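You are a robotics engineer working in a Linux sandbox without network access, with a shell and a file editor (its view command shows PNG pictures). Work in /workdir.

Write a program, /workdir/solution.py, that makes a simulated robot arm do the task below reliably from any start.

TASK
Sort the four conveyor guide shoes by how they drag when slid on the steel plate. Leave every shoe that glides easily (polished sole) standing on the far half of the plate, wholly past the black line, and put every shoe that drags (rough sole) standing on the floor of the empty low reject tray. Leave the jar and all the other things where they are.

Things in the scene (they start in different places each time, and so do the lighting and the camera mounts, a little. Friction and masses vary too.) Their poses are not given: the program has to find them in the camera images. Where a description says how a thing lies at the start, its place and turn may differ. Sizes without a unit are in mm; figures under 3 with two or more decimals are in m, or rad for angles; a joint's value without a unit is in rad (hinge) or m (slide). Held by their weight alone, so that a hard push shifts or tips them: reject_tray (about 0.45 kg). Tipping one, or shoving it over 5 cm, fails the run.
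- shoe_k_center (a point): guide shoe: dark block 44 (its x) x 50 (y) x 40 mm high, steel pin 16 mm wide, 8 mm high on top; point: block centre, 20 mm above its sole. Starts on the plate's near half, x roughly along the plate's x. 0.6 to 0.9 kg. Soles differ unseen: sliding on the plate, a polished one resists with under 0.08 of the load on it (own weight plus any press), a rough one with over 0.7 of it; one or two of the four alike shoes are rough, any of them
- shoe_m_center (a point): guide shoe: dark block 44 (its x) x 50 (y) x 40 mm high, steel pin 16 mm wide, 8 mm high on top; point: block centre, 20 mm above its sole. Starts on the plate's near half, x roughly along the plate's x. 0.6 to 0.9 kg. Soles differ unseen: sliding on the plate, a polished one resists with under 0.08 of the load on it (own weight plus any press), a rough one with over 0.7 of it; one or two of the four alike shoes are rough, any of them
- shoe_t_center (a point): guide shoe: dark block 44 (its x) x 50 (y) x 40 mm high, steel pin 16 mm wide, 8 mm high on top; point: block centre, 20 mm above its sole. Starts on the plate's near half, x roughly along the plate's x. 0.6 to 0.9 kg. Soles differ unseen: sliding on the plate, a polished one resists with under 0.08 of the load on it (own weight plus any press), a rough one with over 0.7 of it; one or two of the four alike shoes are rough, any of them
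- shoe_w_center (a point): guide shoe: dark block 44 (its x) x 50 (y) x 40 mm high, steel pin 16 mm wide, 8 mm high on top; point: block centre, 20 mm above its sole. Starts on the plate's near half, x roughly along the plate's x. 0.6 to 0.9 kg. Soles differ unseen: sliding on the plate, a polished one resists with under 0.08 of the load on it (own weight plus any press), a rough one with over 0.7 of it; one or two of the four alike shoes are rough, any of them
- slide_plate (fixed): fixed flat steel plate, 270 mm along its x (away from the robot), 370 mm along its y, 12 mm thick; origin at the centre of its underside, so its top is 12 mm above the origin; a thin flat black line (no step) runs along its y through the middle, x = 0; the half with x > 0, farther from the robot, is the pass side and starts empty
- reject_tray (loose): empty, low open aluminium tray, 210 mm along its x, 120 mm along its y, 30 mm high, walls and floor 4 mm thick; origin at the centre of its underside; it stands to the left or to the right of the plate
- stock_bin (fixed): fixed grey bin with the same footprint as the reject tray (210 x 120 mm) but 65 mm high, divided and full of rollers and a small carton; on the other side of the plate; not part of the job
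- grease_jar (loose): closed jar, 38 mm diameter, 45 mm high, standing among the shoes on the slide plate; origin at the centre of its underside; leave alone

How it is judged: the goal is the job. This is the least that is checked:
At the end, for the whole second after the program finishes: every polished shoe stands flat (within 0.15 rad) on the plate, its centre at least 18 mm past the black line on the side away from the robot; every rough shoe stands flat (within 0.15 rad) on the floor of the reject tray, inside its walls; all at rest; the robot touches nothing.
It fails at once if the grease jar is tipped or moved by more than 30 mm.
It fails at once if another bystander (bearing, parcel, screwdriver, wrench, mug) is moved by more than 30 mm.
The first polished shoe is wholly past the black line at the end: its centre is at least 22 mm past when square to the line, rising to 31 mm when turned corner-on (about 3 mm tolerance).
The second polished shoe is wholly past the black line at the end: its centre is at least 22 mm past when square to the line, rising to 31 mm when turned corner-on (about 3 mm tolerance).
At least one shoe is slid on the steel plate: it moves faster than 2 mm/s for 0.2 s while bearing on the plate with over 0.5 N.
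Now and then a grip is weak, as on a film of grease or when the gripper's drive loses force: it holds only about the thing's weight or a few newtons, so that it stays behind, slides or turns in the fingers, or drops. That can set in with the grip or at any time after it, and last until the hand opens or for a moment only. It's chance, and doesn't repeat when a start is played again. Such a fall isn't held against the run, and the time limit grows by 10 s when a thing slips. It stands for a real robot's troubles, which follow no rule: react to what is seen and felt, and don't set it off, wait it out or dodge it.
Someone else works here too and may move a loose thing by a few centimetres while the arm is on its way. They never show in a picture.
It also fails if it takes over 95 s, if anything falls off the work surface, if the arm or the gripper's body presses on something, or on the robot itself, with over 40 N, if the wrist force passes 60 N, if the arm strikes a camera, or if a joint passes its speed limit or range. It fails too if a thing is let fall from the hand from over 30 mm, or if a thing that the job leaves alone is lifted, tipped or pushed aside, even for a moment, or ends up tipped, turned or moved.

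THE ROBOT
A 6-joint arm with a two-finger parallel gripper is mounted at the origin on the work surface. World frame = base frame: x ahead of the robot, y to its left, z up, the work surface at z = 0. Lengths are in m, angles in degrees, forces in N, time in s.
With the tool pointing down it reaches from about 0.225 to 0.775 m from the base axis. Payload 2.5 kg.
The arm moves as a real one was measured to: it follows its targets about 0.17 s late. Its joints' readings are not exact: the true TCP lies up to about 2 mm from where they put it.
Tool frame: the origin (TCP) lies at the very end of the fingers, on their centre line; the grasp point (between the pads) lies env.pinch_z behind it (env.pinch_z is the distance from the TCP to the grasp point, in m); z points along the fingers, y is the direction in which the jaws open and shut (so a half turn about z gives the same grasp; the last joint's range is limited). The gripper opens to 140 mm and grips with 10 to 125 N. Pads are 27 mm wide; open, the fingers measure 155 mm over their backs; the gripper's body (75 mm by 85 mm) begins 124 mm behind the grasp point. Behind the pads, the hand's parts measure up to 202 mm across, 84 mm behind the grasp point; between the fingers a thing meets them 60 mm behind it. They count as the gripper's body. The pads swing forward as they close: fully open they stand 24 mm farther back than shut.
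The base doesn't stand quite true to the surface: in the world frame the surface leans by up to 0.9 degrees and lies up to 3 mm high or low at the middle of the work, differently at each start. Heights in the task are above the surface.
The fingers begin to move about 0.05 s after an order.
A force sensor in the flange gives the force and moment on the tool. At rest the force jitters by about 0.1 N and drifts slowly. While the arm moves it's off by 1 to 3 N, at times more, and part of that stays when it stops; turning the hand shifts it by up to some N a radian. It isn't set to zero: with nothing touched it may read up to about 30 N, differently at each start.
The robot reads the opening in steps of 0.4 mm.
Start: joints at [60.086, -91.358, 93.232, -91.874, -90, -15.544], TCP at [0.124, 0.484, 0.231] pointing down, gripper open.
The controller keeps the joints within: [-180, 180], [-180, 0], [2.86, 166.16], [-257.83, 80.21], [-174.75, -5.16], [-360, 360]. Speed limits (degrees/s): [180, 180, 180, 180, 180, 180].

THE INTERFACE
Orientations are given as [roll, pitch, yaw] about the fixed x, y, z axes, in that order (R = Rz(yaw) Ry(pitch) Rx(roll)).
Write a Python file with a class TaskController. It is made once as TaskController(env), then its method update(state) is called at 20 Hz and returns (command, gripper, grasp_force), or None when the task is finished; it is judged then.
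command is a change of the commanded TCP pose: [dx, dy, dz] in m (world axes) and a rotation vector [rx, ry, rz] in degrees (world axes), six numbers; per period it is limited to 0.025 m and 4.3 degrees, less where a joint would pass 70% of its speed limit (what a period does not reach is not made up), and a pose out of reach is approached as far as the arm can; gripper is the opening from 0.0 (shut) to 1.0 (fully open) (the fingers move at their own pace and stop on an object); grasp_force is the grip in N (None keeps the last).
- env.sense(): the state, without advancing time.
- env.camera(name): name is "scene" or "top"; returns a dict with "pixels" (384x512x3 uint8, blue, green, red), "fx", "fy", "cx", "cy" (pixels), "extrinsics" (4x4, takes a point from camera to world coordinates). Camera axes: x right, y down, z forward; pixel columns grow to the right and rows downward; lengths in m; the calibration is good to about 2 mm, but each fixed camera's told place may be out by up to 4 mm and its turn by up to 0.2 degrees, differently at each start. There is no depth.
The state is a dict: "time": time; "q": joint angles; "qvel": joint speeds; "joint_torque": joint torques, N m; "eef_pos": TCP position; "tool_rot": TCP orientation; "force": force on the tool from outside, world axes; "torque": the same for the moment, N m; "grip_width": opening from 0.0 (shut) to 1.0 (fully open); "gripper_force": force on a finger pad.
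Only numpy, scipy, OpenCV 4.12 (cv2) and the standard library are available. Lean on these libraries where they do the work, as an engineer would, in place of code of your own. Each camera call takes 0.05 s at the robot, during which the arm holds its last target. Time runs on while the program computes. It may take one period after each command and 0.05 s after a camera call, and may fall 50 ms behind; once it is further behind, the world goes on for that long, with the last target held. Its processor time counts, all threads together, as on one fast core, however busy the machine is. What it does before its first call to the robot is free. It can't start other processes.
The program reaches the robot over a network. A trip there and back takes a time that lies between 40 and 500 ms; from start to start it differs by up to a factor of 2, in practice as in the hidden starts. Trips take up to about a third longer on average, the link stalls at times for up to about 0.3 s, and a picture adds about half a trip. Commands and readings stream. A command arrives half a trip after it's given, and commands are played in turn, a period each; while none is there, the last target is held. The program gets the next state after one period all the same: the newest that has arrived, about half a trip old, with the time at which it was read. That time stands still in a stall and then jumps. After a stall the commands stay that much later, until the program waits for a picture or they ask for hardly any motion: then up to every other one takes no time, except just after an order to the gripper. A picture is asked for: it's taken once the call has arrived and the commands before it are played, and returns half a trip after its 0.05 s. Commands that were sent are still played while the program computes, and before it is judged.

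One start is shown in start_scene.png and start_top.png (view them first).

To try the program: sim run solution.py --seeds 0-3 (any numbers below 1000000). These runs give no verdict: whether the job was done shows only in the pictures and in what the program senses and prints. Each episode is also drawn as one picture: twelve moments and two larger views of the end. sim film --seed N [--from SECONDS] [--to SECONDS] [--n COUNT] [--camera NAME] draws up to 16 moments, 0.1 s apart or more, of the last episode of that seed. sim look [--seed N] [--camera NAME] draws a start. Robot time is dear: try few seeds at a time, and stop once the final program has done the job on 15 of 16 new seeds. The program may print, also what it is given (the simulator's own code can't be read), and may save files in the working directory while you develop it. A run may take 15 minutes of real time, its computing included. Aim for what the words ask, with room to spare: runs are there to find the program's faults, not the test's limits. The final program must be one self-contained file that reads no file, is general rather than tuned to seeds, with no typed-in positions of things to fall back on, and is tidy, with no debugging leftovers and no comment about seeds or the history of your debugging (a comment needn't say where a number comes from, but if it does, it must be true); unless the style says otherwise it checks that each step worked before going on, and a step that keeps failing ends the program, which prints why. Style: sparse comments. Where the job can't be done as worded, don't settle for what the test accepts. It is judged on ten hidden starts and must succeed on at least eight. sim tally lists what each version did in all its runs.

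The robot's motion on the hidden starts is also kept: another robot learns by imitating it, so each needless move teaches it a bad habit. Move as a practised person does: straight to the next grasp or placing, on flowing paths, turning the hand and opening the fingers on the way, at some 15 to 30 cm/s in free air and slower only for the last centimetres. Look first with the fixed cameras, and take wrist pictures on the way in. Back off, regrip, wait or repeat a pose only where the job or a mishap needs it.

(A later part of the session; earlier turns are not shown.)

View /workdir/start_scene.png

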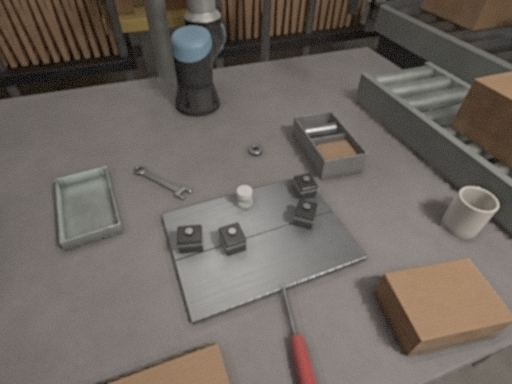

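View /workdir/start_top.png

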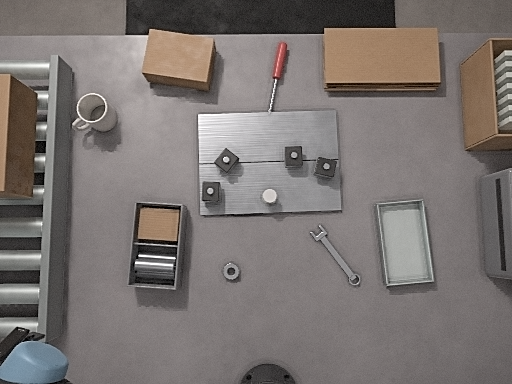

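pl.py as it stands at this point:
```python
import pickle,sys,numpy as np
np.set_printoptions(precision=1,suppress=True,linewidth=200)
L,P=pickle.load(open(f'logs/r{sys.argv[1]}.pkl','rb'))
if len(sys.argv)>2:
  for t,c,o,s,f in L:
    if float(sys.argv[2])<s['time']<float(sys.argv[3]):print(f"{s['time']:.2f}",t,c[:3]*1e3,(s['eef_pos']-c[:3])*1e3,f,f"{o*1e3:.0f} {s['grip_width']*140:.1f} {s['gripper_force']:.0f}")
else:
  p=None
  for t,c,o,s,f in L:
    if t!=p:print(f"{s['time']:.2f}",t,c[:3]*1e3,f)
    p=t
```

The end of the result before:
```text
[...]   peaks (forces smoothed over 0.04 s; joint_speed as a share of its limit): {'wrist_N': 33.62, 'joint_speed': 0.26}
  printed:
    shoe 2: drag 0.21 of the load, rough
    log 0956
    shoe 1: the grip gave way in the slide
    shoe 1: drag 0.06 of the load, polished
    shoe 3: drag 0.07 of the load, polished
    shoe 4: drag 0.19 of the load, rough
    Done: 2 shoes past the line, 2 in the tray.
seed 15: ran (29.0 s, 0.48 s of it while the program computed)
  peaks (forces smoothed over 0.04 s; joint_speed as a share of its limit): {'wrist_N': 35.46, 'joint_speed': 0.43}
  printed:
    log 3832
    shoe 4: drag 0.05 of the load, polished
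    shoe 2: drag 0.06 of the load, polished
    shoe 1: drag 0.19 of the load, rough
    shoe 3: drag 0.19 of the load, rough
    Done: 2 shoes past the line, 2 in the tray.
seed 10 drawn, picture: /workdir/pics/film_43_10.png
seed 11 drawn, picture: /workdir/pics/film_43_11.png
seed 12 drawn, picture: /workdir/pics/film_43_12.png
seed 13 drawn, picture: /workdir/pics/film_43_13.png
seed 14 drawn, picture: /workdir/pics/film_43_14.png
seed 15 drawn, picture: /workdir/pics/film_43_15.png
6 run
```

```bash
cd /workdir; python - <<'E'
import pickle,numpy as np
for k in('3254','4330','0956','8815','4748','3832'):
    L,P=pickle.load(open(f'logs/r{k}.pkl','rb'))
    m=max((l for l in L if l[4] is not None),key=lambda l:np.linalg.norm(l[4]));print(k,m[0],m[3]['time'],m[4])
    p=None;print([(l[0],round(l[3]['time'],1)) for a,l in zip(L,L[1:]) if a[0]!=l[0] and l[0] in('slide/press','carry/follow','let_go/ease','release/ease','slide/press/close')])
E
```

```text
3254 slide/feel 15.5583 [-8.66046622  3.32731702 41.26480637]
[('slide/press', 4.7), ('release/ease', 6.8), ('slide/press', 10.1), ('release/ease', 11.7), ('slide/press', 15.0), ('carry/follow', 16.1), ('release/ease', 20.4), ('slide/press', 24.2), ('carry/follow', 25.2), ('release/ease', 29.4)]
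4330 release 11.025 [-6.01157034  4.94246901 27.8850524 ]
[('slide/press', 4.5), ('carry/follow', 5.5), ('release/ease', 10.9), ('slide/press', 14.4), ('release/ease', 15.9), ('slide/press', 19.2), ('slide/press', 19.5), ('slide/press/close', 20.7), ('slide/press', 21.0), ('carry/follow', 22.2), ('release/ease', 26.5), ('slide/press', 29.8), ('release/ease', 32.0)]
0956 slide/feel 29.1667 [-7.73814667 -1.35389232 32.60493872]
[('slide/press', 4.7), ('carry/follow', 5.6), ('release/ease', 8.8), ('slide/press', 11.9), ('let_go/ease', 12.2), ('slide/press', 18.5), ('release/ease', 20.5), ('slide/press', 23.9), ('release/ease', 25.5), ('slide/press', 28.6), ('carry/follow', 29.7), ('release/ease', 33.6)]
8815 slide/press 22.3583 [-7.18060702  0.84958157 32.86410707]
[('slide/press', 4.9), ('slide/press', 9.3), ('carry/follow', 10.2), ('slide/press', 17.6), ('slide/press', 22.4), ('carry/follow', 23.1)]
4748 slide/feel 22.0167 [-8.41675509  1.05761458 31.16208885]
[('slide/press', 4.4), ('slide/press/close', 5.5), ('slide/press', 5.7), ('slide/press', 10.3), ('slide/press', 14.8), ('carry/follow', 15.6), ('slide/press', 21.7), ('carry/follow', 22.6)]
3832 slide/feel 22.8333 [-8.28213659  1.35260003 35.20395572]
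[('slide/press', 4.6), ('release/ease', 6.1), ('slide/press', 10.2), ('release/ease', 11.8), ('slide/press', 14.6), ('carry/follow', 15.5), ('release/ease', 19.0), ('slide/press', 22.4), ('carry/follow', 23.3), ('release/ease', 26.4)]
```

```bash
cd /workdir; python pl.py 3254 14.8 16|cut -c1-130; echo; python pl.py 4330 19 20.6|cut -c1-130|awk 'NR%2'; echo; python pl.py 0956 11.6 13.2|cut -c1-130; echo; python pl.py 0956 ; python pl.py 4748 15.5 20|cut -c1-130|awk 'NR%3==0'; echo; python pl.py 8815 22 28|cut -c1-130|awk 'NR%5==0'
```

```text
14.86 grip/close [458.5 -84.8  27. ] [-0.1  0.   1.3] [-0.7 -0.4  0.4] 0 75.3 0
14.91 grip/close [458.5 -84.8  27. ] [-0.1  0.   0.7] [-0.8 -0.4  0.2] 0 64.2 0
14.96 grip/close [458.5 -84.8  27. ] [-0.   0.   0.4] [-0.4 -0.6  0.6] 0 51.6 0
15.01 slide/press [458.5 -84.8  25.7] [ 0.4 -0.2  2. ] [-2.4  1.  26. ] 0 40.9 72
15.06 slide/press/hold [458.5 -84.8  25.7] [ 0.7 -0.3  2.3] [-2.1  0.8 16.8] 0 40.1 89
15.11 slide/press/hold [458.5 -84.8  25.7] [ 0.7 -0.3  2.3] [-2.2  0.9 17.1] 0 40.1 89
15.11 slide/press/hold [458.5 -84.8  25.7] [ 0.7 -0.3  2.3] [-2.2  0.9 17.1] 0 40.1 89
15.11 slide/press/hold [458.5 -84.8  25.7] [ 0.7 -0.3  2.3] [-2.2  0.9 17.1] 0 40.1 89
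15.11 slide/press/hold [458.5 -84.8  25.7] [ 0.7 -0.3  2.3] [-2.2  0.9 17.1] 0 40.1 89
15.29 slide/feel [460.6 -85.4  25.7] [-1.   0.1  2.1] [-7.1  3.2 37.1] 0 40.1 91
15.35 slide/feel [462.8 -86.1  25.8] [-3.   0.8  2. ] [-7.7  3.5 39.3] 0 40.1 91
15.41 slide/feel [464.9 -86.8  25.9] [-5.1  1.4  1.9] [-7.7  3.6 40.6] 0 40.1 91
15.46 slide/feel [467.1 -87.5  26. ] [-7.2  2.1  1.8] [-8.1  3.6 40.9] 0 40.1 91
15.51 slide/feel [469.2 -88.2  26.1] [-9.3  2.8  1.7] [-8.1  3.4 41.1] 0 40.1 91
15.56 slide/feel [471.4 -88.9  26.2] [-11.3   3.4   1.6] [-8.7  3.3 41.3] 0 40.1 91
15.61 slide/feel [473.5 -89.6  26.3] [-12.8   3.8   1.5] [-8.3  3.3 40.8] 0 40.1 91
15.65 slide/feel [475.6 -90.3  26.3] [-13.9   4.1   1.5] [-7.7  3.  39.6] 0 40.1 91
15.71 slide/feel [477.8 -91.   26.4] [-14.2   4.2   1.4] [-8.   2.2 37.6] 0 40.1 91
15.76 slide/feel [479.9 -91.7  26.5] [-14.6   4.3   1.3] [-8.1  1.3 36. ] 0 40.1 91
15.81 slide/feel [482.1 -92.4  26.5] [-14.8   4.4   1.3] [-7.5  2.  34.8] 0 40.1 91
15.85 slide/feel [484.2 -93.   26.6] [-15.2   4.6   1.3] [-7.7  1.8 34.2] 0 40.1 91
15.89 slide/feel [486.3 -93.7  26.6] [-15.7   4.7   1.3] [-7.4  1.4 33.2] 0 40.1 91
15.96 slide/feel [488.5 -94.4  26.7] [-15.    4.5   1.3] [-6.4  2.1 31.2] 0 40.1 91

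19.02 grip/close [539.8  80.3  27. ] [-0.1  0.   0.8] [ 1.1 -0.1 -0.1] 0 68.0 0
19.11 grip/close [539.8  80.3  27. ] [-0.1 -0.1  0.3] [-11.2 -12.6   9.1] 0 45.5 6
19.22 slide/press/hold [539.8  80.3  25.7] [ 0.4 -0.2  2.1] [-2.3  0.  11.1] 0 40.5 90
19.31 slide/press/hold [539.8  80.3  25.7] [ 0.5 -0.1  2. ] [-1.1  0.2  9.6] 0 40.5 90
19.42 slide/press/hold [539.8  80.3  25.7] [ 0.5 -0.1  1.2] [0.3 0.7 3.7] 0 42.8 30
19.52 slide/press [539.8  80.3  25.4] [ 0.3 -0.   0.7] [0.6 1.  3.5] 0 43.2 25
19.61 slide/press [539.8  80.3  25.2] [0.3 0.  0.8] [0.5 1.1 3.6] 0 43.2 25
19.72 slide/press [539.8  80.3  24.9] [0.3 0.  0.9] [0.3 1.3 3.2] 0 43.2 25
19.82 slide/press [539.8  80.3  24.7] [0.3 0.  0.9] [0.3 1.3 3.5] 0 43.2 25
19.91 slide/press [539.8  80.3  24.5] [0.3 0.  0.9] [0.1 1.1 3.5] 0 43.2 25
20.01 slide/press [539.8  80.3  24.2] [0.3 0.  0.9] [0.5 1.1 3.6] 0 43.2 25
20.11 slide/press [539.8  80.3  24. ] [0.3 0.  0.9] [0.4 1.  3.4] 0 43.2 25
20.22 slide/press [539.8  80.3  23.8] [0.3 0.  0.9] [0.2 1.  3.6] 0 43.2 25
20.30 slide/press [539.8  80.3  23.5] [0.3 0.  1. ] [0.2 1.1 3.3] 0 43.2 25
20.40 slide/press/release [539.8  80.3  24.3] [ 0.3  0.  -0.1] [0.5 0.7 3.6] 62 43.2 25
20.51 slide/press/release [539.8  80.3  24.3] [ 0.2  0.  -0.3] [0.2 0.2 0.7] 62 45.5 0
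20.57 slide/press/follow [539.8  80.3  26.4] [-0.   0.  -2.5] [0.2 0.4 0.5] 62 60.4 0

11.65 grip/close [503.  -81.1  27. ] [-0.1  0.   3.2] [ 0.8  0.7 -1.3] 0 82.1 0
11.70 grip/close [503.  -81.1  27. ] [-0.1  0.   1.8] [ 0.9  0.6 -1.1] 0 82.1 0
11.75 grip/close [503.  -81.1  27. ] [-0.1  0.   1. ] [ 0.5  0.1 -1.2] 0 76.0 0
11.80 grip/close [503.  -81.1  27. ] [-0.1  0.   0.6] [ 0.4  0.1 -1.1] 0 63.8 0
11.85 grip/close [503.  -81.1  27. ] [-0.   0.   0.3] [ 0.9  0.9 -0.1] 0 51.2 1
11.90 slide/press [503.  -81.1  25.7] [ 0.4 -0.2  1.9] [0.1 0.1 5.4] 0 46.2 91
11.95 slide/press/hold [503.  -81.1  25.7] [ 0.4 -0.2  1.9] [-0.9  0.1  8.3] 0 46.2 91
12.00 slide/press/hold [503.  -81.1  25.7] [ 0.4 -0.2  1.9] [-1.   0.3  8.4] 0 46.2 91
12.05 slide/press/hold [503.  -81.1  25.7] [ 0.5 -0.2  1.8] [-1.6  0.6 12.7] 0 46.6 91
12.10 slide/press/hold [503.  -81.1  25.7] [ 0.7 -0.3  1.7] [-1.5  0.2 13.9] 0 46.6 92
12.15 slide/press/hold [503.  -81.1  25.7] [ 0.8 -0.4  1.5] [-1.6  0.3 14.2] 0 46.6 92
12.20 slide/feel [505.3 -81.   25.6] [-1.4 -0.5  1.4] [-1.5  0.  13.9] 0 46.6 93
12.25 let_go/ease [505.3 -81.   26.8] [-1.4 -0.5  0. ] [-0.1 -0.3  8.6] 0 47.0 79
12.30 let_go/hold [505.3 -81.   26.8] [-1.5 -0.4 -0.2] [ 0.3 -0.5  9.8] 0 47.4 69
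12.35 let_go/hold [505.3 -81.   26.8] [-1.4 -0.4 -0.3] [-2.  -0.5  9.6] 0 47.4 67
12.40 let_go/hold [505.3 -81.   26.8] [-1.  -0.3 -0.4] [-1.2 -0.5  6.8] 0 47.4 67
12.45 let_go/hold [505.3 -81.   26.8] [-0.6 -0.2 -0.3] [-0.6 -0.5  2.4] 0 47.4 67
12.50 let_go/release/ease [505.3 -81.   26.8] [-0.4 -0.1 -0.3] [-0.3 -0.4  0. ] 68 47.4 66
12.55 let_go/release [505.3 -81.   26.8] [-0.3 -0.  -0.2] [-0.  -0.2 -1.3] 68 47.4 66
12.60 let_go/release [505.3 -81.   26.8] [-0.2 -0.  -0.2] [-0.3 -0.4 -1.5] 68 47.4 66
12.65 let_go/release [505.3 -81.   26.8] [-0.2  0.  -0.2] [-0.4 -0.3  0.5] 68 53.5 0
12.70 find_again/follow [505.3 -81.   28.2] [-0.1  0.  -1.5] [-0.2 -0.1  0.6] 68 65.7 0
12.75 find_again/follow [505.3 -81.   30.5] [-0.  -0.  -3.8] [-0.2 -0.   0.5] 68 68.0 0
12.80 find_again/follow [505.3 -81.   35.1] [-0.  -0.  -8.3] [-0.3  0.2  0.3] 68 68.0 0
12.85 find_again/follow [505.3 -81.   41.5] [ -0.1   0.  -14.6] [-0.3  0.1  0.4] 68 68.0 0
12.90 find_again/follow [505.3 -81.   49.8] [ -0.1   0.  -22.3] [-0.4  0.4  0.2] 68 68.0 0
12.95 find_again/follow [505.3 -81.   59.9] [ -0.1   0.1 -31.1] [-1. -0.  0.] 68 68.0 0
13.00 find_again/follow [505.3 -81.   71.8] [ -0.2   0.1 -40.6] [-0.7  0.1 -0.9] 68 68.0 0
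13.05 find_again/follow [505.3 -81.   85. ] [ -0.2   0.1 -49.8] [-0.7  0.1 -1.6] 68 68.0 0
13.10 find_again/follow [505.3 -81.   96.9] [ -0.2   0.1 -56.1] [-0.2  0.1 -0.9] 68 68.0 0
13.15 find_again/follow [505.3 -81.  107. ] [ -0.1   0.  -58.7] [-0.2  0.6 -0.7] 68 68.0 0

0.00 approach [124.9 483.7 231.1] None
3.25 grip/follow [579.3  75.7 128.6] [0. 0. 0.]
4.22 grip/arrive [579.3  75.7  27. ] [-0.3 -0.3 -0.3]
4.37 grip/close [579.3  75.7  27. ] [-0.6  0.5 -0.3]
4.67 slide/press [579.3  75.7  25.7] [-2.   0.4  8.1]
4.72 slide/press/hold [579.3  75.7  25.7] [-2.1  0.4 10.2]
4.97 slide/feel [581.5  76.1  25.7] [-6.9  0.6 25.7]
5.62 carry/follow [608.2  79.9  26.8] [-7.  -0.5 25.9]
8.05 carry/touch_down [ 569.5 -255.5   27. ] [ 0.5  0.1 -8.8]
8.80 release/ease [ 569.5 -255.5   21.8] [-2.1  1.9  1.4]
8.85 release [ 569.5 -255.5   21.8] [-3.2  2.5  7.4]
9.00 approach [ 569.5 -255.5   22.8] [-0.  -0.2 -0.5]
10.40 grip/follow [503.  -81.1 128.6] [0. 0. 0.]
11.40 grip/arrive [503.  -81.1  27. ] [ 0.6  0.5 -0.1]
11.60 grip/close [503.  -81.1  27. ] [ 0.9  0.8 -0.9]
11.90 slide/press [503.  -81.1  25.7] [0.1 0.1 5.4]
11.95 slide/press/hold [503.  -81.1  25.7] [-0.9  0.1  8.3]
12.20 slide/feel [505.3 -81.   25.6] [-1.5  0.  13.9]
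12.25 let_go/ease [505.3 -81.   26.8] [-0.1 -0.3  8.6]
12.30 let_go/hold [505.3 -81.   26.8] [ 0.3 -0.5  9.8]
12.50 let_go/release/ease [505.3 -81.   26.8] [-0.3 -0.4  0. ]
12.55 let_go/release [505.3 -81.   26.8] [-0.  -0.2 -1.3]
12.70 find_again/follow [505.3 -81.   28.2] [-0.2 -0.1  0.6]
15.07 find_again/hold [ 279.5 -138.1  200. ] [-0.7 -1.   0.9]
15.27 approach [ 280.4 -137.9  199.8] [-0.4 -0.3  0.6]
16.94 grip/follow [505.3 -80.5 128.6] [0. 0. 0.]
18.03 grip/arrive [505.3 -80.5  27. ] [ 0.   0.2 -2. ]
18.23 grip/close [505.3 -80.5  27. ] [-0.8  0.7 -1.4]
18.53 slide/press [505.3 -80.5  25.7] [0.3 0.4 5.5]
18.58 slide/press/hold [505.3 -80.5  25.7] [-0.1  0.3  7.9]
18.83 slide/feel [507.5 -80.5  25.7] [-1.8  0.8 23.2]
19.48 slide [537.8 -79.7  25.7] [-1.8  0.1 24.7]
20.31 slide/arrive [629.5 -77.4  27.4] [-0.9  0.4 13.6]
20.53 release/ease [629.5 -77.4  28.6] [-0.6  0.3 15.1]
20.57 release [629.5 -77.4  28.6] [-0.4  0.1 15.4]
20.78 approach [629.5 -77.4  29.6] [-0.8  0.2  0.1]
22.43 grip/follow [570.6 173.6 128.6] [0. 0. 0.]
23.43 grip/arrive [570.6 173.6  27. ] [-0.7 -1.5 -0.8]
23.58 grip/close [570.6 173.6  27. ] [ 1.7 -1.7 -0.5]
23.88 slide/press [570.6 173.6  25.7] [0.1 0.5 6. ]
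23.93 slide/press/hold [570.6 173.6  25.7] [-0.5  0.1  6.6]
24.18 slide/feel [572.2 172.   25.6] [-1.8  0.5 18.5]
24.83 slide [592.9 150.   25.4] [-1.3  1.6 22.5]
25.38 slide/arrive [626.1 114.6  26.5] [-1.3  0.1 16.7]
25.53 release/ease [626.1 114.6  28.1] [-0.5  0.8 17. ]
25.58 release [626.1 114.6  28.1] [-1.1  0.8 17. ]
25.73 approach [626.1 114.6  29. ] [-1.   0.8 -0.1]
27.13 grip/follow [483.7 192.1 128.6] [0. 0. 0.]
28.12 grip/arrive [483.7 192.1  27. ] [ 0.6 -0.7 -0.1]
28.27 grip/close [483.7 192.1  27. ] [ 0.7 -0.  -0.8]
28.56 slide/press [483.7 192.1  25.7] [-0.   0.4 13.2]
28.62 slide/press/hold [483.7 192.1  25.7] [-2.4 -0.3 12.3]
28.83 slide/feel [486.  192.4  25.7] [-6.6 -1.  29.4]
29.67 carry/follow [519.4 196.8  27.1] [-6.9  0.  29.5]
32.72 carry/touch_down [ 481.5 -254.5   28.9] [ 0.1  0.6 -8. ]
33.57 release/ease [ 481.5 -254.5   22.6] [-3.7  2.6  3.3]
33.62 release [ 481.5 -254.5   22.6] [-4.3  3.9 10.7]
33.77  [ 481.5 -254.5   24.1] [0.1 0.3 0.1]
15.79 carry/follow [530.3 134.8  30.2] [-1.6 -0.1 -2.2] [-6.7 -0.  29.2] 0 40.5 90
15.93 carry/follow [530.3 134.8  50.4] [  0.2  -0.  -22.1] [-4.2  0.2 14.8] 0 40.5 89
16.10 carry/follow [530.3 134.8  75.9] [ -1.   -0.  -40.6] [-0.5  0.7 -8.5] 0 40.5 89
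16.24 carry/follow [527.  148.6  88.4] [  2.8 -13.8 -32.7] [ 0.3 -0.5 -7.6] 0 40.5 89
16.40 carry/follow [519.3 181.2  91. ] [ 10.  -42.7 -14.1] [ 0.5 -2.1 -6.4] 0 40.5 89
16.55 carry/follow [510.2 219.6  91. ] [ 14.7 -62.3  -3.9] [ 1.6 -0.6 -6.4] 0 40.5 89
16.68 carry/follow [501.1 257.8  91. ] [ 17.2 -72.8  -1.4] [ 1.2  0.2 -6.6] 0 40.5 89
16.85 carry/follow [492.1 295.8  91. ] [ 16.6 -69.8  -0.8] [ 0.8 -0.5 -7. ] 0 40.5 89
17.00 carry/follow [483.  334.2  91. ] [ 16.7 -70.3  -0.7] [ 0.1 -0.7 -7.2] 0 40.5 89
17.15 carry/follow [474.  372.1  91. ] [ 16.7 -70.2  -0.7] [ 0.3 -0.8 -6. ] 0 40.5 89
17.29 carry/follow [468.1 396.9  91. ] [ 14.  -58.8  -0.7] [ 1.4 -0.8 -5.9] 0 40.5 89
17.45 carry/follow [466.  405.6  91. ] [  7.2 -30.9  -0.7] [ 0.3  0.2 -7.7] 0 40.5 89
17.75 carry/follow [466.  405.6  82.3] [-0.1 -2.1  7.9] [ 0.8  0.4 -7.1] 0 40.5 89
17.89 carry/follow [466.  405.6  64.6] [-0.3 -0.5 23.7] [ 0.9  0.1 -6.2] 0 39.7 98
18.03 carry/follow [466.  405.6  46.8] [-0.3 -0.2 31.1] [ 1.4 -0.6 -5.7] 0 39.7 98
18.19 carry/follow [466.  405.6  30.2] [-0.4 -0.2 30.4] [ 1.1 -0.4 -7.2] 0 39.7 98
18.34 carry/touch_down [466.  405.6  26.3] [-0.4 -0.2 16.8] [ 0.3  0.  -6.5] 0 39.7 98
18.49 carry/touch_down [466.  405.6  26.3] [-0.7 -0.4  3.7] [ 0.8  0.4 -8. ] 0 39.7 98
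18.65 release [466.  405.6  26.8] [-0.4 -0.2 -0.1] [-1.6 -1.5  2.7] 62 40.1 99
18.80 approach [466.  405.6  27.8] [-0.1 -0.  -1.3] [ 1.  -0.1  1.2] 62 60.0 0
18.94 approach [466.  405.6  42.6] [ -0.   -0.  -15.8] [ 0.6 -0.5  0.9] 62 61.9 0
19.09 approach [466.  405.4  72. ] [ -0.2   0.  -41.7] [ 1.4 -0.5 -0.6] 62 61.9 0
19.24 approach [466.8 392.4  97.4] [ -0.9  13.1 -50.6] [ 1.1 -0.3  0.1] 62 61.9 0
19.38 approach [468.6 364.  116.4] [ -2.2  39.9 -45. ] [ 0.6 -0.3 -0.5] 82 61.9 0
19.55 approach [470.5 333.  128.3] [ -2.9  53.8 -29.4] [0.9 0.5 1.2] 82 78.3 0
19.69 approach [472.4 301.3 135.8] [ -3.2  60.2 -19.9] [ 1.5 -0.8  1. ] 82 82.1 0
19.85 approach [474.4 269.2 139.5] [ -3.2  60.1 -10.9] [2.4 0.1 1.3] 82 82.1 0
19.99 approach [475.9 244.  137.8] [-2.9 55.3 -2.2] [ 0.9 -0.9  1.2] 82 82.1 0

22.26 grip/close [463.  -53.5  27. ] [-0.1  0.   1.2] [ 0.9  1.  -2.1] 0 73.7 0
22.51 slide/feel [467.2 -55.1  26.9] [-3.5  1.4  1. ] [-3.2  1.2 18.1] 0 49.3 83
22.76 slide/feel [477.7 -59.1  26.8] [-11.    4.3   1.1] [-5.   2.8 19.3] 0 49.3 83
23.00 slide/feel [488.2 -63.2  26.6] [-12.    4.7   1.1] [-4.7  2.8 20.6] 0 49.3 83
23.43 carry/follow [490.3 -64.   42.5] [ -0.1   0.1 -14.8] [-4.8  2.2 19.3] 0 49.3 83
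23.68 carry/follow [491.2 -61.4  82.5] [ -1.7  -2.2 -43.3] [ 0.1 -0.2 -9.1] 0 49.3 84
23.93 carry/follow [507.  -12.5  91. ] [-15.8 -48.6 -15.5] [-0.1 -1.7 -7.4] 0 49.3 84
24.18 carry/follow [527.8  52.   91. ] [-24.3 -75.4  -1.9] [-0.  -1.3 -7.2] 0 49.3 84
24.43 carry/follow [548.  114.7  91. ] [-23.7 -73.7  -0.6] [ 0.1 -0.  -8.3] 0 49.3 84
24.68 carry/follow [568.  176.5  91. ] [-23.4 -72.9  -0.6] [-0.   0.  -8.7] 0 49.3 84
24.93 carry/follow [588.1 239.   91. ] [-24.2 -75.5  -0.6] [ 1.6 -2.2 -7.4] 0 49.3 84
25.18 carry/follow [608.9 303.2  91. ] [-24.1 -75.3  -0.6] [ 0.7 -1.4 -6.7] 0 49.3 84
25.43 carry/follow [625.2 353.9  91. ] [-19.7 -62.1  -0.6] [ 0.6 -1.5 -7.1] 0 49.3 84
25.86 carry/follow [628.  362.5  87.3] [-1.6 -3.4  2.6] [ 1.  -1.8 -8. ] 0 49.3 84
26.11 carry/follow [628.  362.5  59.9] [-0.5 -0.3 27. ] [ 0.3 -2.9 -6.7] 0 49.3 84
26.37 carry/follow [628.  362.5  32.4] [-0.4 -0.1 35.9] [ 0.6 -2.4 -8.3] 0 49.3 84
26.61 carry/touch_down [628.  362.5  28.8] [-0.5 -0.2 13.1] [ 0.2 -2.8 -7.5] 0 49.3 84
26.87 carry/touch_down [628.  362.5  26.2] [-0.7 -0.2  2.4] [ 0.2 -2.6 -7.5] 0 49.3 84
27.12 carry/touch_down [628.  362.5  23.5] [-0.6 -0.2  2.4] [ 0.4 -2.8 -7.8] 0 49.3 84
27.37 carry/touch_down [628.  362.5  20.7] [-0.6 -0.2  2.4] [ 0.2 -2.9 -7.3] 0 49.3 84
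27.61 carry/touch_down [628.  362.5  18.1] [-0.6 -0.2  2.4] [-1.3 -2.8 -0.7] 0 49.3 85
27.87  [628.  362.5  21.9] [-0.1  0.  -2.5] [ 0.3 -2.9 -0.6] 65 61.1 0
```

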